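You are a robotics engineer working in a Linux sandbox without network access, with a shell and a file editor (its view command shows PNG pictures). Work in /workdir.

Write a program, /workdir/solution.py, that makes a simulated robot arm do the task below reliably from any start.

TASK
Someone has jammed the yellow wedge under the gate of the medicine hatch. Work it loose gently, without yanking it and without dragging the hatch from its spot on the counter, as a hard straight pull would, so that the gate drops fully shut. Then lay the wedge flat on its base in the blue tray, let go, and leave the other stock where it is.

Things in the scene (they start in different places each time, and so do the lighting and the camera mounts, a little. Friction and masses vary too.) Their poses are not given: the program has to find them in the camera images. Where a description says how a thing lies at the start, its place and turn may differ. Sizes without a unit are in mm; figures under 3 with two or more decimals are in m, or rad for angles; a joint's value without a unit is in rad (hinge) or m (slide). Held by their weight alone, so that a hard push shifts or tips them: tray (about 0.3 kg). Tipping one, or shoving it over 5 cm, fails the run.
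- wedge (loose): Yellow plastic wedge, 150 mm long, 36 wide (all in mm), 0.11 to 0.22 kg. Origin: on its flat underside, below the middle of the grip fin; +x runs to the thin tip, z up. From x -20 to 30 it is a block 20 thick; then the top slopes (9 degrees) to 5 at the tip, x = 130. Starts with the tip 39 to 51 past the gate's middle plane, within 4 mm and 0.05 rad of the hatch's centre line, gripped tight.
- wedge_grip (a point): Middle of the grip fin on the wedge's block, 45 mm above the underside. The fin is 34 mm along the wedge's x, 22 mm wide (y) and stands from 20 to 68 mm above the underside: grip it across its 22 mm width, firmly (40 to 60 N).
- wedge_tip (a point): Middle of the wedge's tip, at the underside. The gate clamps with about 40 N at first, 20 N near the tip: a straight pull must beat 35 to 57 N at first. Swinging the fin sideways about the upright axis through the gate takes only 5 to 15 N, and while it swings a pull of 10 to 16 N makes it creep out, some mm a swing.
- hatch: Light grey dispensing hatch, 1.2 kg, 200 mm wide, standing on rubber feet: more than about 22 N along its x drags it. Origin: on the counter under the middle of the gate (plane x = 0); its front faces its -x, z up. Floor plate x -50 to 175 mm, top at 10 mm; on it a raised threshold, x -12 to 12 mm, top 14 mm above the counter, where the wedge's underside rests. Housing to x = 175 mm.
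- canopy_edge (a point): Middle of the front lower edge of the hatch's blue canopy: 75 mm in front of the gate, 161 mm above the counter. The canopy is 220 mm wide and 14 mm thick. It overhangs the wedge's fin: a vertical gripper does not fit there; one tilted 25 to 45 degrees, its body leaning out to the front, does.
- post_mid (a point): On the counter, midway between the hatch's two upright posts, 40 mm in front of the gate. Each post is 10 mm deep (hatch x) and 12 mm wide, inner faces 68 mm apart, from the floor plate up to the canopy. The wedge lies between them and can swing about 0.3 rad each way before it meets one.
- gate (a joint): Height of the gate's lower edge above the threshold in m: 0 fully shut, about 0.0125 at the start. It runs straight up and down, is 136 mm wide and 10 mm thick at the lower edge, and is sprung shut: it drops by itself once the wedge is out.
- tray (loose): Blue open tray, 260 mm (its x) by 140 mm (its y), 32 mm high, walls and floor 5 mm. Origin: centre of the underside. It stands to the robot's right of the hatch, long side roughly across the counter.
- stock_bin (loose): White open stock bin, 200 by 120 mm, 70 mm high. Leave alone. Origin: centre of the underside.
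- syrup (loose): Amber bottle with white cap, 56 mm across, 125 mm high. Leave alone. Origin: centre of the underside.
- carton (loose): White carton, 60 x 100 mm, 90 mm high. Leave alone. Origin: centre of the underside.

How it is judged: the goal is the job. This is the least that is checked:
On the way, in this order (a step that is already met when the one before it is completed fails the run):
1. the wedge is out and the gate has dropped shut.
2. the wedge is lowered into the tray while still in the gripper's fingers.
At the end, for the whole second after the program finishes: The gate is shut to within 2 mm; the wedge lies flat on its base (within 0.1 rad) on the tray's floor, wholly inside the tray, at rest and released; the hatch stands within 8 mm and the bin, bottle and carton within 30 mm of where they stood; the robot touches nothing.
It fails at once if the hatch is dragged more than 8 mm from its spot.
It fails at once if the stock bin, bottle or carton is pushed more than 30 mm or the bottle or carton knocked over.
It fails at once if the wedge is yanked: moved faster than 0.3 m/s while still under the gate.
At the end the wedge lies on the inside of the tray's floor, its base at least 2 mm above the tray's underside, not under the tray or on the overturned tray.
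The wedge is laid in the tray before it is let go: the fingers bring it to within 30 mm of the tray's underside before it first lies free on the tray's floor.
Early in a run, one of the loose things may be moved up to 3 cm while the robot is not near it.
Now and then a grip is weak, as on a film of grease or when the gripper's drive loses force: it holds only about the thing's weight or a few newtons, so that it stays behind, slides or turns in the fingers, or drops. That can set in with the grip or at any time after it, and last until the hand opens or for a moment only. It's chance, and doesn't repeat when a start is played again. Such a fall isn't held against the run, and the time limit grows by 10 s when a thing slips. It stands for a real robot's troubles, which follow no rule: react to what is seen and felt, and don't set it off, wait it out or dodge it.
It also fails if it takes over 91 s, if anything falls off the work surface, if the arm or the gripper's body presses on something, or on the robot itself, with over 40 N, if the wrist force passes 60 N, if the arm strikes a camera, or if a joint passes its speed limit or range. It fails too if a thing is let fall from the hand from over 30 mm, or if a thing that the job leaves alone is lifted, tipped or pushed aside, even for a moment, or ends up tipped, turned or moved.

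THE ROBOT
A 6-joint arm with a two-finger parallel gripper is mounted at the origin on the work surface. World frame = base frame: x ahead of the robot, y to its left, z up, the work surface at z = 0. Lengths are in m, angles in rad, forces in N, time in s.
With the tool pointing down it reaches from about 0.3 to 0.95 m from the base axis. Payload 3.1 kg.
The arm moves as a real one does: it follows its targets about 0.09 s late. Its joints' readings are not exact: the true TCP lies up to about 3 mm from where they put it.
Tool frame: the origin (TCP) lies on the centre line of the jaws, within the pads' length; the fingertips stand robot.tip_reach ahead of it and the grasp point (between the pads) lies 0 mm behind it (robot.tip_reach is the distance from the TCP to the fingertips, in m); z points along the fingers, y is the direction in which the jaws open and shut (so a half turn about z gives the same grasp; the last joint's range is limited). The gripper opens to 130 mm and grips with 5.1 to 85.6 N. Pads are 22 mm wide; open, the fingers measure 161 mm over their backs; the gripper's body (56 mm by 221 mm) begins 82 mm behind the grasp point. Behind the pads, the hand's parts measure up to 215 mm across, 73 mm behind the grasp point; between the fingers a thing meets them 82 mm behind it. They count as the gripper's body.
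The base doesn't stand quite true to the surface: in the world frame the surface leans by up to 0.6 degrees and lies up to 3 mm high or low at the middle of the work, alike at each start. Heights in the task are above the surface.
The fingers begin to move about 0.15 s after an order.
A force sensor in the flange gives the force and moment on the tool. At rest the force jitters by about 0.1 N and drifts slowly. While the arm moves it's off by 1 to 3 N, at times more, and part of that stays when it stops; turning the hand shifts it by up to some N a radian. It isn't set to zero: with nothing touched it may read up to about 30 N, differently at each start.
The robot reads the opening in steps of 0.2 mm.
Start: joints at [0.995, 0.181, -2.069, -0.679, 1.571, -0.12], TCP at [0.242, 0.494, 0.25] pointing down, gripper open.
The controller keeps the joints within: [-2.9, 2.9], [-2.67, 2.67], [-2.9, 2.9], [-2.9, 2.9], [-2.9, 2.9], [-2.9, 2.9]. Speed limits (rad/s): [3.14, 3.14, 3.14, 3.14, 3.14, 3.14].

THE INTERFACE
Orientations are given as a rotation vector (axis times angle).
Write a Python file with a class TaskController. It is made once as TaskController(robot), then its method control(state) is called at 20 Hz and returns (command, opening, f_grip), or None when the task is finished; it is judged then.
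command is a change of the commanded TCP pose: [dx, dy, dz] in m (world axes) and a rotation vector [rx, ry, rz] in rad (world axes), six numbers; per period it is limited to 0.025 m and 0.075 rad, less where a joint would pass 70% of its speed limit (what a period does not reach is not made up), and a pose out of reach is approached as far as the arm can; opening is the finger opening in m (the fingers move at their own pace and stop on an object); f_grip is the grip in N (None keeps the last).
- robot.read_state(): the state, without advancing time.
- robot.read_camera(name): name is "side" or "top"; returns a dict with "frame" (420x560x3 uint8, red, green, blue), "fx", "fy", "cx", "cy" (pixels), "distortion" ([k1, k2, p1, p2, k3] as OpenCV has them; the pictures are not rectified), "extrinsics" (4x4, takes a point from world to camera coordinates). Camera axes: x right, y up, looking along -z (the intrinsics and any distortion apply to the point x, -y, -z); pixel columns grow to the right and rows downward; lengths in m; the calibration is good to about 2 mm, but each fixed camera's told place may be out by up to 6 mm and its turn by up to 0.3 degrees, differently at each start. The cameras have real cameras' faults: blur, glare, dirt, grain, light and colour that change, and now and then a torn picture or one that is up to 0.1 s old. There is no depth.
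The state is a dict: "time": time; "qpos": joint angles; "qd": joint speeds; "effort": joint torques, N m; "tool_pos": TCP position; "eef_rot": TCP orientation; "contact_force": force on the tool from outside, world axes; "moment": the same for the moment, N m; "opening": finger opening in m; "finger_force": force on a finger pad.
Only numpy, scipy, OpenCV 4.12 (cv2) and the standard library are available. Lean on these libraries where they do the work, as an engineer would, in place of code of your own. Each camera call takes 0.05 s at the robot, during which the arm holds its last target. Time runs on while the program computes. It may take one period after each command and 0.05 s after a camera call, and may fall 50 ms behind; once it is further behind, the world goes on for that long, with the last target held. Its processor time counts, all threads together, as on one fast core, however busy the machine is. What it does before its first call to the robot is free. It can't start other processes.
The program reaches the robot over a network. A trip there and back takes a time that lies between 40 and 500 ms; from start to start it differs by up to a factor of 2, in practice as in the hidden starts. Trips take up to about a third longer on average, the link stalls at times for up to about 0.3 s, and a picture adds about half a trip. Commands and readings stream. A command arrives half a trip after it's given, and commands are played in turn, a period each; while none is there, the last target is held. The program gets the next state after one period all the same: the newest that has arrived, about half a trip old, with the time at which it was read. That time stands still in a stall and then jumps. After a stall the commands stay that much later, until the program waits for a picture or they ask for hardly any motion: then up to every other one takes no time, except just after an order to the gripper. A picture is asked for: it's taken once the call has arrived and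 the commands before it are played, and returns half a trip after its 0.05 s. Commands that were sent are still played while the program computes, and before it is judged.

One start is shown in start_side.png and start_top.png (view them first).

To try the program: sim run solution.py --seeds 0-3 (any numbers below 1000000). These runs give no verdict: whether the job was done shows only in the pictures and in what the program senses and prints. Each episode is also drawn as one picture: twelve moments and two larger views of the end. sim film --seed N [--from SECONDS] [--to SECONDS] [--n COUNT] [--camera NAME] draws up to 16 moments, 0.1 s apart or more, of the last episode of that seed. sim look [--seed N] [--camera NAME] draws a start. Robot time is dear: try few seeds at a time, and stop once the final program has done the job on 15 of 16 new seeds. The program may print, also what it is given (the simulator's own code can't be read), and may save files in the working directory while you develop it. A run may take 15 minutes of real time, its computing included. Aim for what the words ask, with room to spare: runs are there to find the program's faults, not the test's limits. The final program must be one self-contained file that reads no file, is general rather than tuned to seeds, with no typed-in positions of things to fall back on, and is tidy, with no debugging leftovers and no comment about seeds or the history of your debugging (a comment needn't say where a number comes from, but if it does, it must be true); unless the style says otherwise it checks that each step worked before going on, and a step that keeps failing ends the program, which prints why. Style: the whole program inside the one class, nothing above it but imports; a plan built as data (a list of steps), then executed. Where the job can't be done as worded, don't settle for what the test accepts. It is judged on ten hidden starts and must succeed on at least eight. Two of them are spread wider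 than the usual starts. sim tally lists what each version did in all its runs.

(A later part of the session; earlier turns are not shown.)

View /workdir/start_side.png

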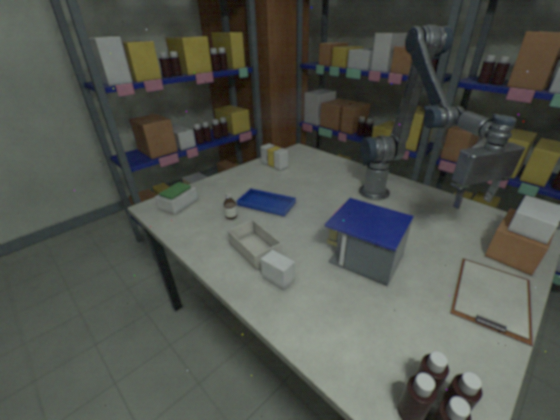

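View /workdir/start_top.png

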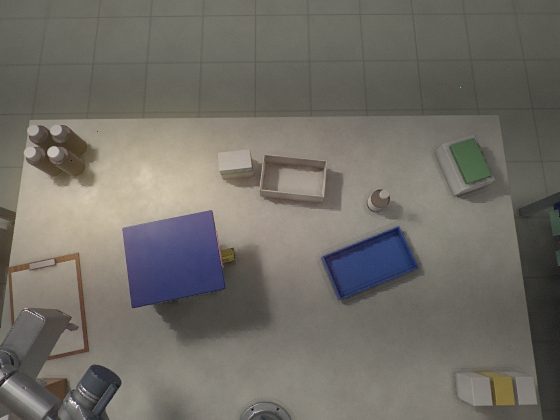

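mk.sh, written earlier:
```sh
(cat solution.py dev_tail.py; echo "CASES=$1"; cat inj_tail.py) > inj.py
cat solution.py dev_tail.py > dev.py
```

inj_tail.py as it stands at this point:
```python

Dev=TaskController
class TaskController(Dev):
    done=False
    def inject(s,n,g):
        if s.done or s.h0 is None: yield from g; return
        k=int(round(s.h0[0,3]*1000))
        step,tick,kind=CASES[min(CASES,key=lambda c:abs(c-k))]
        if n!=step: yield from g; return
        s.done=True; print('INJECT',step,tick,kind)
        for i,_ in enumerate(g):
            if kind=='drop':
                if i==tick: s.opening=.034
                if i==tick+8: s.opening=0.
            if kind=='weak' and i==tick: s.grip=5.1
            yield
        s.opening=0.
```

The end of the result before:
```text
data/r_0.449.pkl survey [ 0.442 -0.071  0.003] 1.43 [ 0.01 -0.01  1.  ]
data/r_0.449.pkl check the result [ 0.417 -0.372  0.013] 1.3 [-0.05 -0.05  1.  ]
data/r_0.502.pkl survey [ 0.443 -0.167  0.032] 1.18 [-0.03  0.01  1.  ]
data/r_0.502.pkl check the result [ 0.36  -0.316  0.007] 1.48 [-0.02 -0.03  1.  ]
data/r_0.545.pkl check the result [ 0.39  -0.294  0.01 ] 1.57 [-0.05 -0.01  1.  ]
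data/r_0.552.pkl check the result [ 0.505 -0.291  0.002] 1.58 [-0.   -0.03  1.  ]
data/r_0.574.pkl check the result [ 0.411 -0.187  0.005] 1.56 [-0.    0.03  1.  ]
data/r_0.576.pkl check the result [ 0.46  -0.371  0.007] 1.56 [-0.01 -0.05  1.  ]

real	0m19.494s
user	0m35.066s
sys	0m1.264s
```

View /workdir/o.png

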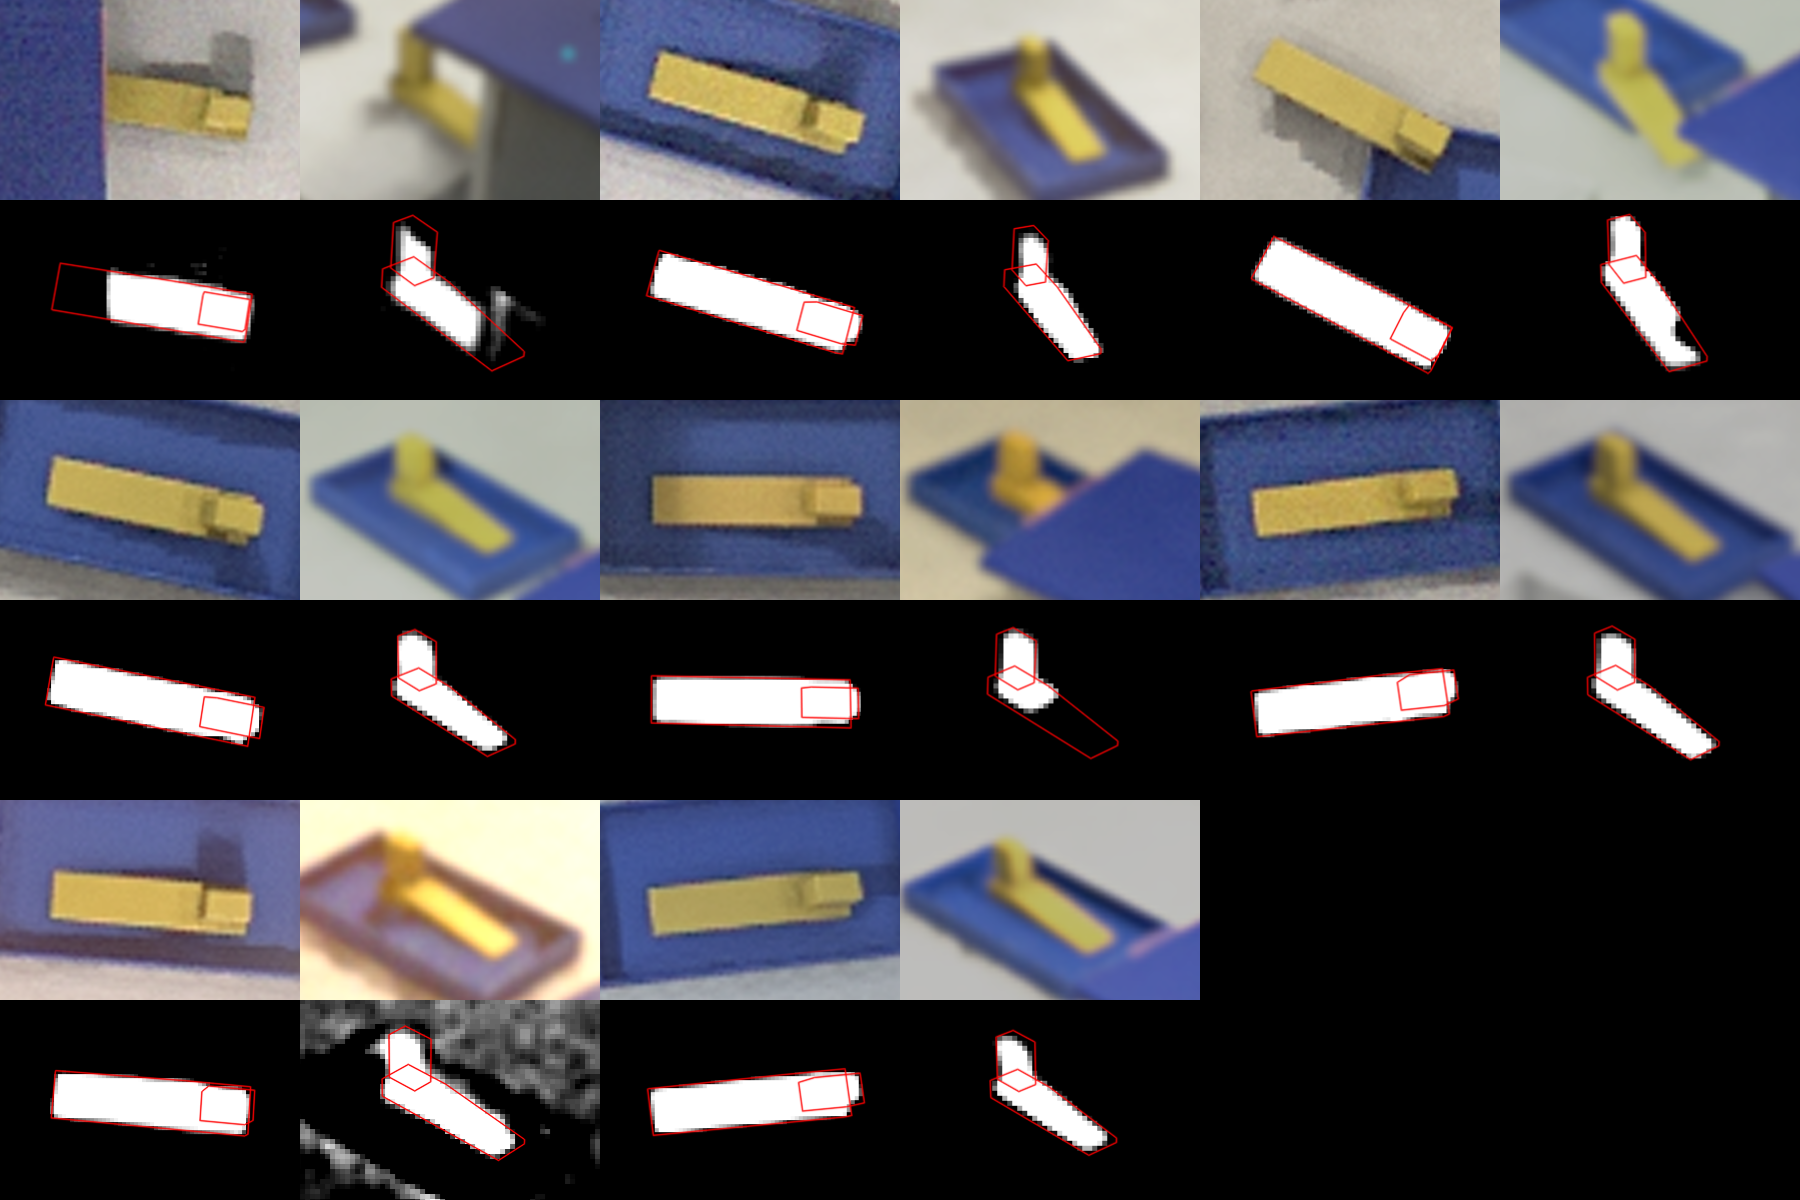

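```bash
cd /workdir; python3 - <<'E'
s=open('inj_tail.py').read()
s=s.replace("        for i,_ in enumerate(g):","""        if kind=='wall':
            yield from s.move(s.aim(s.tray@s.pose(x=-.055,y=tick,z=.05)@s.hold),.2); yield from s.wait(.4)
            s.opening=.06; yield from s.wait(.6); s.opening=0.; yield from s.wait(1.)
        for i,_ in enumerate(g):
            if kind=='slide':
                if i==tick: s.opening=.025
                if i==tick+85: s.opening=0.""")
open('inj_tail.py','w').write(s)
E
sh mk.sh "{438:('carry it to the tray',32,'drop'),510:('carry it to the tray',.052,'wall'),463:('carry it to the tray',.084,'wall'),431:('work the wedge loose',50,'slide'),500:('lift it clear',2,'weak')}"; sim run inj.py --seeds 8-12; python3 off3.py data/r_0.{438,510,463,431,500}.pkl
```

View /workdir/o.png

```text
seed 8: ran (64.04 s, 2.38 s of it while the program computed)
  peaks (forces smoothed over 0.04 s; joint_speed as a share of its limit): {'wrist_N': 7.55, 'joint_speed': 0.38}
  printed:
    ID 0.438 hatch [ 438  188    0 1870] tray [ 557 -417    0 1420]
    0.0 survey dhatch [0 0 0 0] dtray [0 0 0 0] w/h [-87   0  14   3] w/t [502 170  14 454] [0. 0. 1.]
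    12.4 grip the fin [-87  -2  14   3]
    20.4 work the wedge loose [-145   -1   13    1]
    22.7 dtray [  5 -15   0  -3] hold (array([129.4,  -1.3,  -0. ]), 0.96)
    INJECT carry it to the tray 32 drop
    25.8 s: 'carry it to the tray' failed: the wedge slipped out of the fingers
    31.5 survey dhatch [0 0 0 0] dtray [  5 -15   0  -4] w/h [-460   48   29 -338] w/t [140  67  29 116] [-0.14  0.02  0.99]
    44.6 grip the fin [-460   47   29 -341]
    44.6 work the wedge loose [-460   47   29 -341]
    46.0 dtray [  5 -15   0  -5] hold (array([128.2,   1.9,   0. ]), 0.96)
    54.5 lay it down [-55  12   3   0]
    60.5 check the result dhatch [0 0 0 0] dtray [  5 -15   0  -3] w/h [-656   84   18 -453] w/t [-52  13  18   0] [-0.06 -0.06  1.  ]
    60.5 s: done, the wedge lies in the tray.
seed 9: ran (66.97 s, 2.11 s of it while the program computed)
  peaks (forces smoothed over 0.04 s; joint_speed as a share of its limit): {'wrist_N': 10.32, 'joint_speed': 0.37}
  printed:
    ID 0.510 hatch [ 510  129    0 1865] tray [ 542 -349    0 1302]
    0.0 survey dhatch [0 0 0 0] dtray [0 0 0 0] w/h [-83   2  14 -13] w/t [381 115  14 550] [0. 0. 1.]
    11.8 grip the fin [-83   4  14 -13]
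    20.5 work the wedge loose [-145    3   12    0]
    22.8 dtray [ 13 -14   0   7] hold (array([132.9,  -3.6,   0. ]), 0.47)
    INJECT carry it to the tray 0.052 wall
    30.2 s: 'lay it down' failed: the wedge rests above the tray's floor
    36.1 survey dhatch [0 0 0 0] dtray [ 11  -1   0 -75] w/h [-493  135    6 -541] w/t [-49   6   6  97] [-0.01 -0.05  1.  ]
    49.1 grip the fin [-492  137    6 -540]
    49.1 work the wedge loose [-492  137    6 -540]
    51.0 dtray [ 12  -2   0 -73] hold (array([127.6,  -2.6,   0. ]), 0.92)
    57.6 lay it down [-55  12   5   0]
    63.7 check the result dhatch [0 0 0 0] dtray [ 12  -1   0 -73] w/h [-498  139    7 -619] w/t [-55   6   7  17] [-0.01 -0.05  1.  ]
    63.7 s: done, the wedge lies in the tray.
seed 10: ran (67.94 s, 2.75 s of it while the program computed)
  peaks (forces smoothed over 0.04 s; joint_speed as a share of its limit): {'wrist_N': 14.32, 'joint_speed': 0.55}
  printed:
    ID 0.463 hatch [ 463   30    0 1485] tray [ 540 -297    0 1672]
    0.0 survey dhatch [0 0 0 0] dtray [0 0 0 0] w/h [-88   0  14  -2] w/t [ 247   61   14 -188] [0. 0. 1.]
    12.2 grip the fin [-88   0  14  -2]
    20.6 work the wedge loose [-145    1   13   -2]
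    22.9 dtray [-20  -5   0 -12] hold (array([128.1,   0.9,  -0. ]), 0.95)
    INJECT carry it to the tray 0.084 wall
    28.6 s: 'lay it down' failed: the wedge rests above the tray's floor
    34.2 survey dhatch [0 0 0 0] dtray [-11 -82   0 159] w/h [-398  -88   22  244] w/t [ -45  122   22 -102] [ 0.03 -1.   -0.02]
    47.6 grip the fin [-397  -88   22  244]
    47.6 work the wedge loose [-397  -88   22  244]
    53.1 dtray [-11 -81   0 153] hold (array([129.4,   1.7,   0. ]), 0.85)
    58.9 lay it down [-55  12  13   0]
    64.6 check the result dhatch [0 0 0 0] dtray [-11 -81   0 158] w/h [-370 -196   12  348] w/t [-55  10  12   3] [-0.04 -0.06  1.  ]
    64.6 s: done, the wedge lies in the tray.
seed 11: ran (71.07 s, 2.25 s of it while the program computed)
  peaks (forces smoothed over 0.04 s; joint_speed as a share of its limit): {'wrist_N': 11.33, 'joint_speed': 0.36}
  printed:
    ID 0.431 hatch [ 431   77    0 1418] tray [ 572 -308    0 1734]
    0.0 survey dhatch [0 0 0 0] dtray [0 0 0 0] w/h [-82  -1  14  17] w/t [ 324  101   14 -299] [0. 0. 1.]
    12.4 grip the fin [-82  -4  14  17]
    INJECT work the wedge loose 50 slide
    21.9 work the wedge loose [-151   -3    8    5]
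    24.3 s: 'check the hold and the tray' failed: the wedge has moved in the fingers
    38.9 survey dhatch [0 0 0 0] dtray [27  4  0 -1] w/h [-201    5   -1   21] w/t [ 187  140   -1 -294] [0.   0.01 1.  ]
    52.3 grip the fin [-201    6   -1   21]
    52.3 work the wedge loose [-201    6   -1   21]
    54.2 dtray [27  4  0 -1] hold (array([130.6,   0.7,   0. ]), 0.95)
    62.0 lay it down [-55  12   4   0]
    67.6 check the result dhatch [0 0 0 0] dtray [27  4  0  0] w/h [-391 -186    6  279] w/t [-53  18   6 -37] [-0.01 -0.02  1.  ]
    67.7 s: done, the wedge lies in the tray.
seed 12: ran (42.18 s, 1.25 s of it while the program computed)
  peaks (forces smoothed over 0.04 s; joint_speed as a share of its limit): {'wrist_N': 13.24, 'joint_speed': 0.4}
  printed:
    ID 0.500 hatch [ 500  263    0 1508] tray [ 418 -262    0 1366]
    0.0 survey dhatch [0 0 0 0] dtray [0 0 0 0] w/h [-87   0  14   2] w/t [445  14  14 144] [0. 0. 1.]
    12.7 grip the fin [-87   1  14   2]
    22.2 work the wedge loose [-147    0   12    3]
    INJECT lift it clear 2 weak
    24.5 dtray [ 7 15  0 -4] hold (array([129.8,   0.3,  -0. ]), 0.95)
    32.6 lay it down [-55  12   9   0]
    38.6 check the result dhatch [0 0 0 0] dtray [ 6 15  0  0] w/h [-573   83    7 -133] w/t [-55  12   7  10] [-0.02 -0.03  1.  ]
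    38.7 s: done, the wedge lies in the tray.
seed 8 drawn, picture: /workdir/pics/film_29_8.png
seed 9 drawn, picture: /workdir/pics/film_29_9.png
seed 10 drawn, picture: /workdir/pics/film_29_10.png
seed 11 drawn, picture: /workdir/pics/film_29_11.png
seed 12 drawn, picture: /workdir/pics/film_29_12.png
5 run
data/r_0.438.pkl survey [ 0.528 -0.266  0.029] 1.53 [-0.14  0.02  0.99]
data/r_0.438.pkl check the result [ 0.552 -0.464  0.018] 1.42 [-0.06 -0.06  1.  ]
data/r_0.510.pkl survey [ 0.524 -0.382  0.006] 1.32 [-0.01 -0.05  1.  ]
data/r_0.510.pkl check the result [ 0.522 -0.388  0.007] 1.25 [-0.01 -0.05  1.  ]
data/r_0.463.pkl survey [ 0.516 -0.374  0.022] 1.73 [ 0.03 -1.   -0.02]
data/r_0.463.pkl check the result [ 0.626 -0.356  0.012] 1.83 [-0.04 -0.06  1.  ]
data/r_0.431.pkl survey [ 0.395 -0.12  -0.001] 1.44 [0.   0.01 1.  ]
data/r_0.431.pkl check the result [ 0.555 -0.337  0.006] 1.7 [-0.01 -0.02  1.  ]
data/r_0.500.pkl check the result [ 0.381 -0.304  0.007] 1.38 [-0.02 -0.03  1.  ]
```

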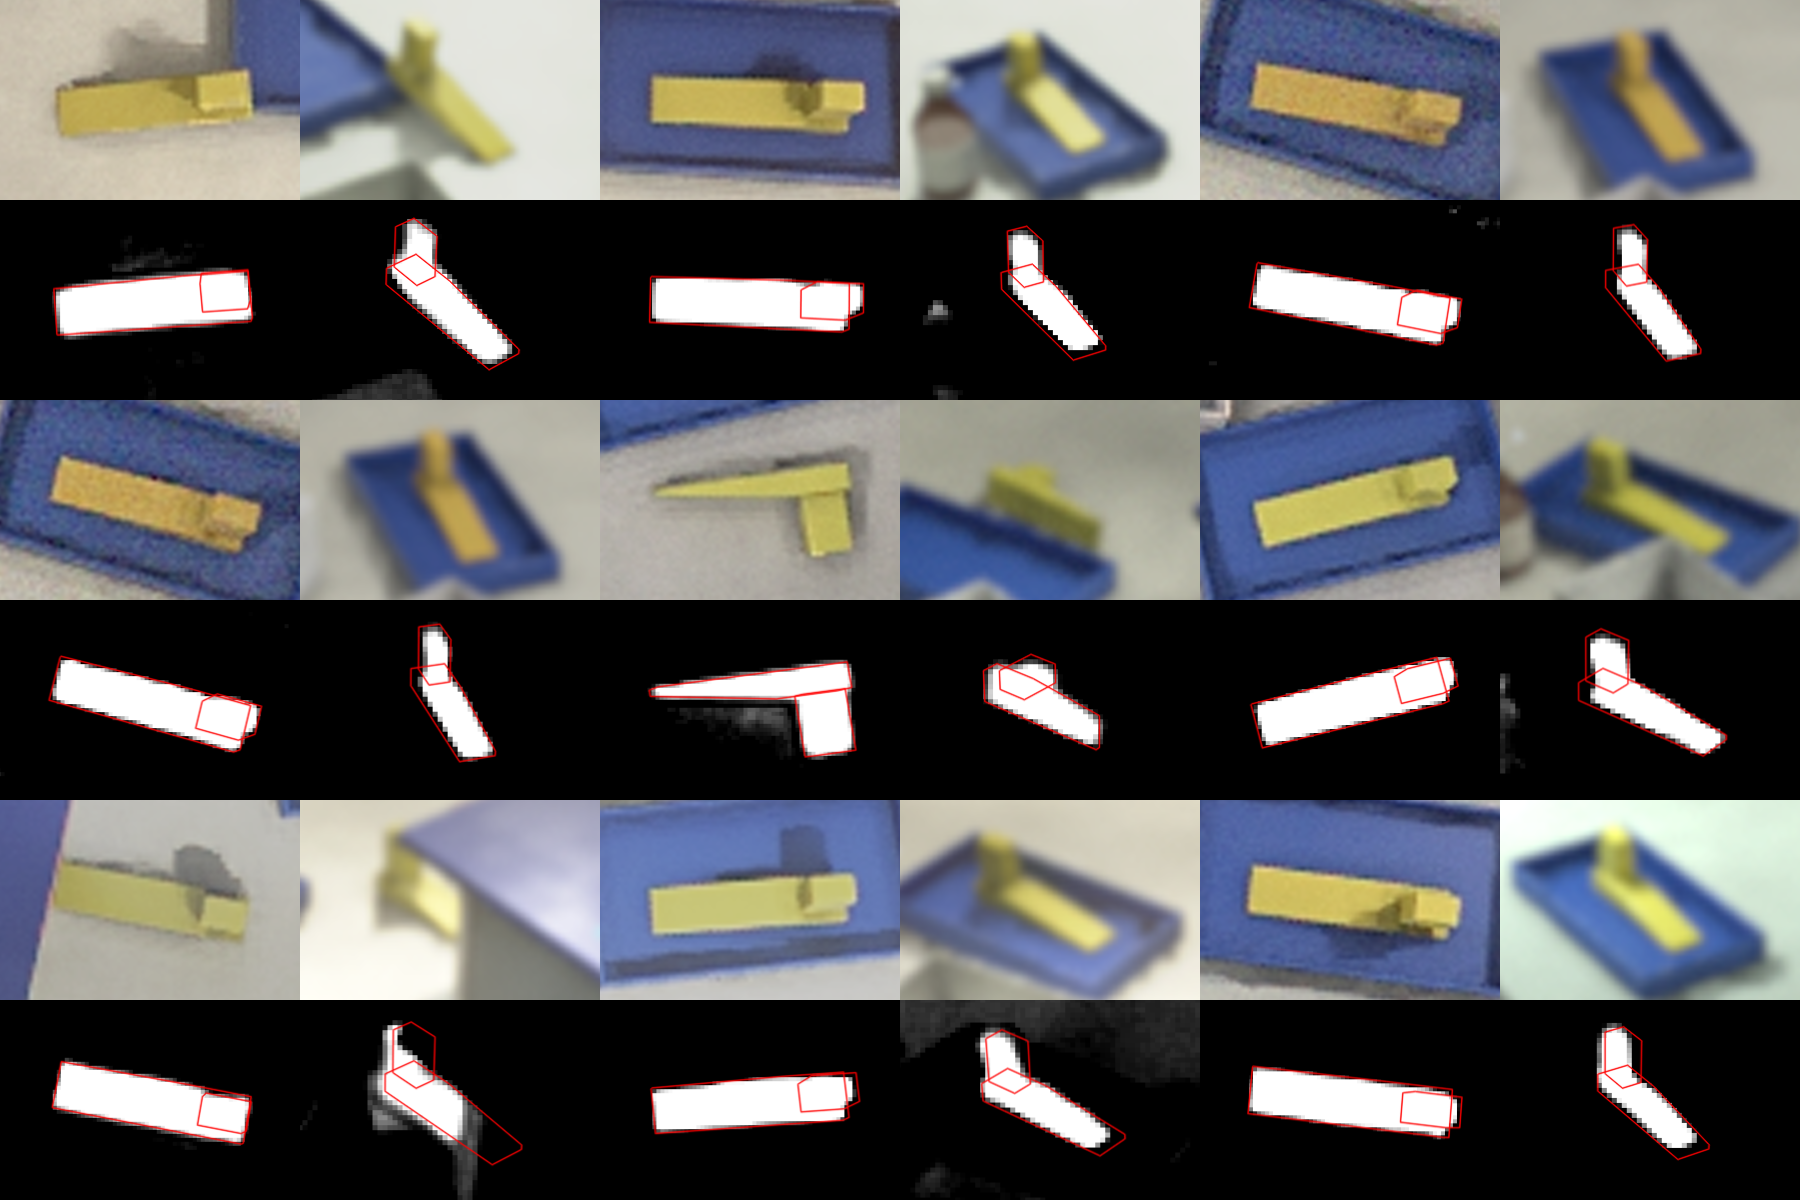

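```bash
cd /workdir; sh mk.sh "{}"; sim run dev.py --seeds 100-107 | grep -v drawn; sim tally
```

```text
seed 100: ran (39.98 s, 1.07 s of it while the program computed)
  peaks (forces smoothed over 0.04 s; joint_speed as a share of its limit): {'wrist_N': 8.9, 'joint_speed': 0.39}
  printed:
    ID 0.559 hatch [ 559   36    0 1426] tray [ 475 -348    0 1710]
    0.0 survey dhatch [0 0 0 0] dtray [0 0 0 0] w/h [-85   1  14 -11] w/t [ 288 -111   14 -295] [0. 0. 1.]
    12.6 grip the fin [-85   1  14 -11]
    21.8 work the wedge loose [-147    0   13    5]
    24.1 dtray [ 15 -13   0   0] hold (array([130.1,   3.5,   0. ]), 0.94)
    31.2 lay it down [-55  12   6   0]
    36.9 check the result dhatch [0 0 0 0] dtray [ 17 -13   0   0] w/h [-430   21    9  289] w/t [-55  18   9   5] [-0.04 -0.03  1.  ]
    37.0 s: done, the wedge lies in the tray.
seed 101: ran (39.68 s, 1.35 s of it while the program computed)
  peaks (forces smoothed over 0.04 s; joint_speed as a share of its limit): {'wrist_N': 13.27, 'joint_speed': 0.39}
  printed:
    ID 0.482 hatch [ 482  127    0 1755] tray [ 513 -273    0 1607]
    0.0 survey dhatch [0 0 0 0] dtray [0 0 0 0] w/h [-82   1  14  -7] w/t [320   6  14 141] [0. 0. 1.]
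    12.2 grip the fin [-82   2  14  -7]
    21.2 work the wedge loose [-145    2   12    0]
    23.6 dtray [ 2 26  0 22] hold (array([130.9,   3.8,  -0. ]), 0.96)
    30.7 lay it down [-55  12   7   0]
    36.4 check the result dhatch [0 0 0 0] dtray [ 3 24  0  0] w/h [-445   87   11 -107] w/t [-54  12  11  41] [-0.04 -0.07  1.  ]
    36.5 s: done, the wedge lies in the tray.
seed 102: ran (40.53 s, 1.12 s of it while the program computed)
  peaks (forces smoothed over 0.04 s; joint_speed as a share of its limit): {'wrist_N': 8.02, 'joint_speed': 0.44}
  printed:
    ID 0.463 hatch [ 463  263    0 1583] tray [ 401 -418    0 1810]
    0.0 survey dhatch [0 0 0 0] dtray [0 0 0 0] w/h [-86   2  14  -9] w/t [ 563 -199   14 -236] [0. 0. 1.]
    12.0 grip the fin [-86   3  14  -9]
    20.1 work the wedge loose [-145    2   12    0]
    22.4 dtray [ 2 23  0 -1] hold (array([129.9,  -1. ,  -0. ]), 0.95)
    31.4 lay it down [-55  12   8   0]
    37.3 check the result dhatch [0 0 0 0] dtray [ 2 23  0 -1] w/h [-739   87   18  237] w/t [-57   7  18  11] [-0.06  0.04  1.  ]
    37.4 s: done, the wedge lies in the tray.
seed 103: ran (38.1 s, 1.07 s of it while the program computed)
  peaks (forces smoothed over 0.04 s; joint_speed as a share of its limit): {'wrist_N': 10.74, 'joint_speed': 0.4}
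  printed:
    ID 0.497 hatch [ 497   61    0 1916] tray [ 455 -235    0 1588]
    0.0 survey dhatch [0 0 0 0] dtray [0 0 0 0] w/h [-88  -1  14   9] w/t [213 -76  14 338] [0. 0. 1.]
    12.1 grip the fin [-88   0  14   9]
    19.6 work the wedge loose [-145    1   13    0]
    21.9 dtray [-12  14   0  -4] hold (array([128.1,  -0.5,   0. ]), 0.94)
    29.1 lay it down [-55  12   7   0]
    34.9 check the result dhatch [0 0 0 0] dtray [-10  14   0  -2] w/h [-318  187   22 -333] w/t [-55  14  22  -2] [ 0.   -0.01  1.  ]
    34.9 s: done, the wedge lies in the tray.
seed 104: ran (40.65 s, 1.23 s of it while the program computed)
  peaks (forces smoothed over 0.04 s; joint_speed as a share of its limit): {'wrist_N': 8.72, 'joint_speed': 0.42}
  printed:
    ID 0.613 hatch [ 613  223    0 1480] tray [ 450 -273    0 1793]
    0.0 survey dhatch [0 0 0 0] dtray [0 0 0 0] w/h [-83   2  14  -8] w/t [ 369 -241   14 -321] [0. 0. 1.]
    12.4 grip the fin [-83   0  14  -8]
    21.2 work the wedge loose [-145    0   12   -4]
    23.5 dtray [-9 23  0 -1] hold (array([131.8,   3.1,  -0. ]), 0.9)
    31.6 lay it down [-55  12   7   0]
    37.2 check the result dhatch [0 0 0 0] dtray [-9 24  0  1] w/h [-575  140   22  292] w/t [-47  18  22 -21] [-0.    0.01  1.  ]
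    37.2 s: done, the wedge lies in the tray.
seed 105: ran (40.33 s, 1.23 s of it while the program computed)
  peaks (forces smoothed over 0.04 s; joint_speed as a share of its limit): {'wrist_N': 9.39, 'joint_speed': 0.45}
  printed:
    ID 0.557 hatch [ 557  234    0 1701] tray [ 490 -228    0 1426]
    0.0 survey dhatch [0 0 0 0] dtray [0 0 0 0] w/h [-87   3  14 -21] w/t [383 -20  14 254] [0. 0. 1.]
    12.3 grip the fin [-87   5  14 -21]
    20.7 work the wedge loose [-145    4   11    0]
    23.1 dtray [24 -7  0  0] hold (array([128.4,  -5.7,   0. ]), 0.96)
    30.8 lay it down [-55  12   7   0]
    36.6 check the result dhatch [0 0 0 0] dtray [25 -7  0  0] w/h [-475  137   22 -271] w/t [-51  10  22   4] [ 0.   -0.03  1.  ]
    36.7 s: done, the wedge lies in the tray.
seed 106: ran (41.04 s, 1.33 s of it while the program computed)
  peaks (forces smoothed over 0.04 s; joint_speed as a share of its limit): {'wrist_N': 10.86, 'joint_speed': 0.35}
  printed:
    ID 0.521 hatch [ 521  178    0 1678] tray [ 518 -325    0 1932]
    0.0 survey dhatch [0 0 0 0] dtray [0 0 0 0] w/h [-89  -1  14   5] w/t [ 383 -160   14 -248] [0. 0. 1.]
    12.8 grip the fin [-89  -2  14   5]
    21.1 work the wedge loose [-146   -1   12   -2]
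    23.4 dtray [-17 -21   0  -4] hold (array([129.9,  -1.2,  -0. ]), 0.82)
    31.5 lay it down [-55  12   7   0]
    37.3 check the result dhatch [ 0  0  0 -1] dtray [-17 -21   0   1] w/h [-567   34    9  236] w/t [-54  15   9 -19] [-0.03 -0.04  1.  ]
    37.4 s: done, the wedge lies in the tray.
seed 107: ran (39.83 s, 1.34 s of it while the program computed)
  peaks (forces smoothed over 0.04 s; joint_speed as a share of its limit): {'wrist_N': 10.78, 'joint_speed': 0.46}
  printed:
    ID 0.420 hatch [ 420  109    0 1839] tray [ 397 -351    0 1325]
    0.0 survey dhatch [0 0 0 0] dtray [0 0 0 0] w/h [-89  -1  14   9] w/t [375  45  14 522] [0. 0. 1.]
    12.2 grip the fin [-89  -3  14   9]
    20.2 work the wedge loose [-146   -2   12    1]
    22.5 dtray [-26   6   0   3] hold (array([128.8,  -0.9,  -0. ]), 0.97)
    30.3 lay it down [-55  12   9   0]
    36.4 check the result dhatch [0 0 0 0] dtray [-26   6   0   1] w/h [-500  199   12 -535] w/t [-55  11  12 -22] [-0.04 -0.06  1.  ]
    36.4 s: done, the wedge lies in the tray.
8 run
version 1, grab.py: 2 runs, on seeds 0-1; peak wrist force 0 N, highest fall 0 mm, largest shift of a thing to be left alone 0 mm
version 2, grab.py: 12 runs, on seeds 2-13; peak wrist force 0 N, highest fall 0 mm, largest shift of a thing to be left alone 0 mm
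version 3, exp.py: 2 runs, on seeds 0-1; peak wrist force 12 N, highest fall 0 mm, largest shift of a thing to be left alone 0 mm
version 4, dev.py: 4 runs, on seeds 2-5; peak wrist force 32 N, highest fall 3 mm, largest shift of a thing to be left alone 0 mm
version 5, inj.py: 4 runs, on seeds 3,6-8; peak wrist force 16 N, highest fall 30 mm, largest shift of a thing to be left alone 0 mm
version 6, inj.py: 5 runs, on seeds 8-12; peak wrist force 14 N, highest fall 8 mm, largest shift of a thing to be left alone 49 mm
version 7, dev.py: 8 runs, on seeds 100-107; peak wrist force 13 N, highest fall 0 mm, largest shift of a thing to be left alone 0 mm
The program as it stands hasn't run.
```

```bash
cd /workdir; sim film --seed 10 --from 24 --to 62 --n 16 --camera top; python3 - <<'E'
import pickle,glob,numpy as np
for f in sorted(glob.glob('data/r_*')):
    d=pickle.load(open(f,'rb'));L=[l for l in d['log'] if l['tag'] in('work the wedge loose','lift it clear','carry it to the tray')]
    W=[l for l in L if l['tag'].startswith('work')]; F=np.array([l['contact_force']-l['zero'] for l in W])@d['hatch'][:3,:3]
    q=np.array([l['qpos'] for l in d['log']])
    print(f,'ff min %.0f'%min(l['finger_force'] for l in L),'F',F.min(0).round(0),F.max(0).round(0),'q',np.abs(q).max(0).round(2))
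E
```

```text
picture: /workdir/pics/part_0_10.png
data/r_0.420.pkl ff min 54 F [-5. -3. -3.] [7. 2. 5.] q [1.18 0.62 2.47 1.04 2.1  0.95]
data/r_0.431.pkl ff min 0 F [-9. -4. -9.] [9. 3. 6.] q [1.   0.78 2.73 1.62 2.17 1.28]
data/r_0.438.pkl ff min 0 F [-5. -3. -6.] [8. 3. 5.] q [1.   0.8  2.47 1.18 2.14 1.12]
data/r_0.449.pkl ff min 0 F [-5. -3. -5.] [9. 3. 6.] q [1.07 0.62 2.54 1.25 2.17 1.12]
data/r_0.463.pkl ff min 53 F [-5. -4. -5.] [9. 2. 5.] q [1.08 0.78 2.66 1.9  2.2  1.65]
data/r_0.482.pkl ff min 55 F [-1. -5. -3.] [9. 3. 6.] q [1.   0.66 2.41 1.15 2.15 1.13]
data/r_0.497.pkl ff min 55 F [-3. -6. -5.] [5. 5. 8.] q [1.   0.62 2.28 0.76 2.07 0.86]
data/r_0.500.pkl ff min 5 F [-3. -5. -7.] [12.  3.  6.] q [1.05 0.8  2.6  1.91 2.2  1.75]
data/r_0.502.pkl ff min 0 F [-6. -4. -8.] [8. 3. 6.] q [1.   0.62 2.5  1.42 2.18 1.51]
data/r_0.510.pkl ff min 0 F [-6. -6. -8.] [7. 4. 5.] q [1.   0.71 2.36 0.96 2.13 1.07]
data/r_0.521.pkl ff min 54 F [-5. -3. -4.] [7. 3. 5.] q [1.   0.84 2.38 1.3  2.18 1.33]
data/r_0.545.pkl ff min 0 F [-4. -7. -5.] [8. 4. 8.] q [1.   0.66 2.3  0.82 2.11 0.98]
data/r_0.552.pkl ff min 55 F [-6. -6. -9.] [9. 3. 5.] q [1.   0.69 2.45 1.53 2.19 1.53]
data/r_0.557.pkl ff min 53 F [-7. -3. -9.] [7. 6. 6.] q [1.   0.68 2.3  1.35 2.19 1.46]
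data/r_0.559.pkl ff min 55 F [-4. -3. -3.] [7. 2. 5.] q [1.   0.73 2.36 1.29 2.18 1.34]
data/r_0.574.pkl ff min 55 F [ -6.  -5. -11.] [11.  3.  5.] q [1.   0.78 2.43 1.74 2.19 1.79]
data/r_0.576.pkl ff min 54 F [-5. -4. -6.] [7. 2. 3.] q [1.   0.68 2.28 1.08 2.17 1.24]
data/r_0.613.pkl ff min 54 F [-6. -3. -7.] [8. 3. 6.] q [1.   0.76 2.29 1.55 2.2  1.73]
```

View /workdir/pics/part_0_10.png

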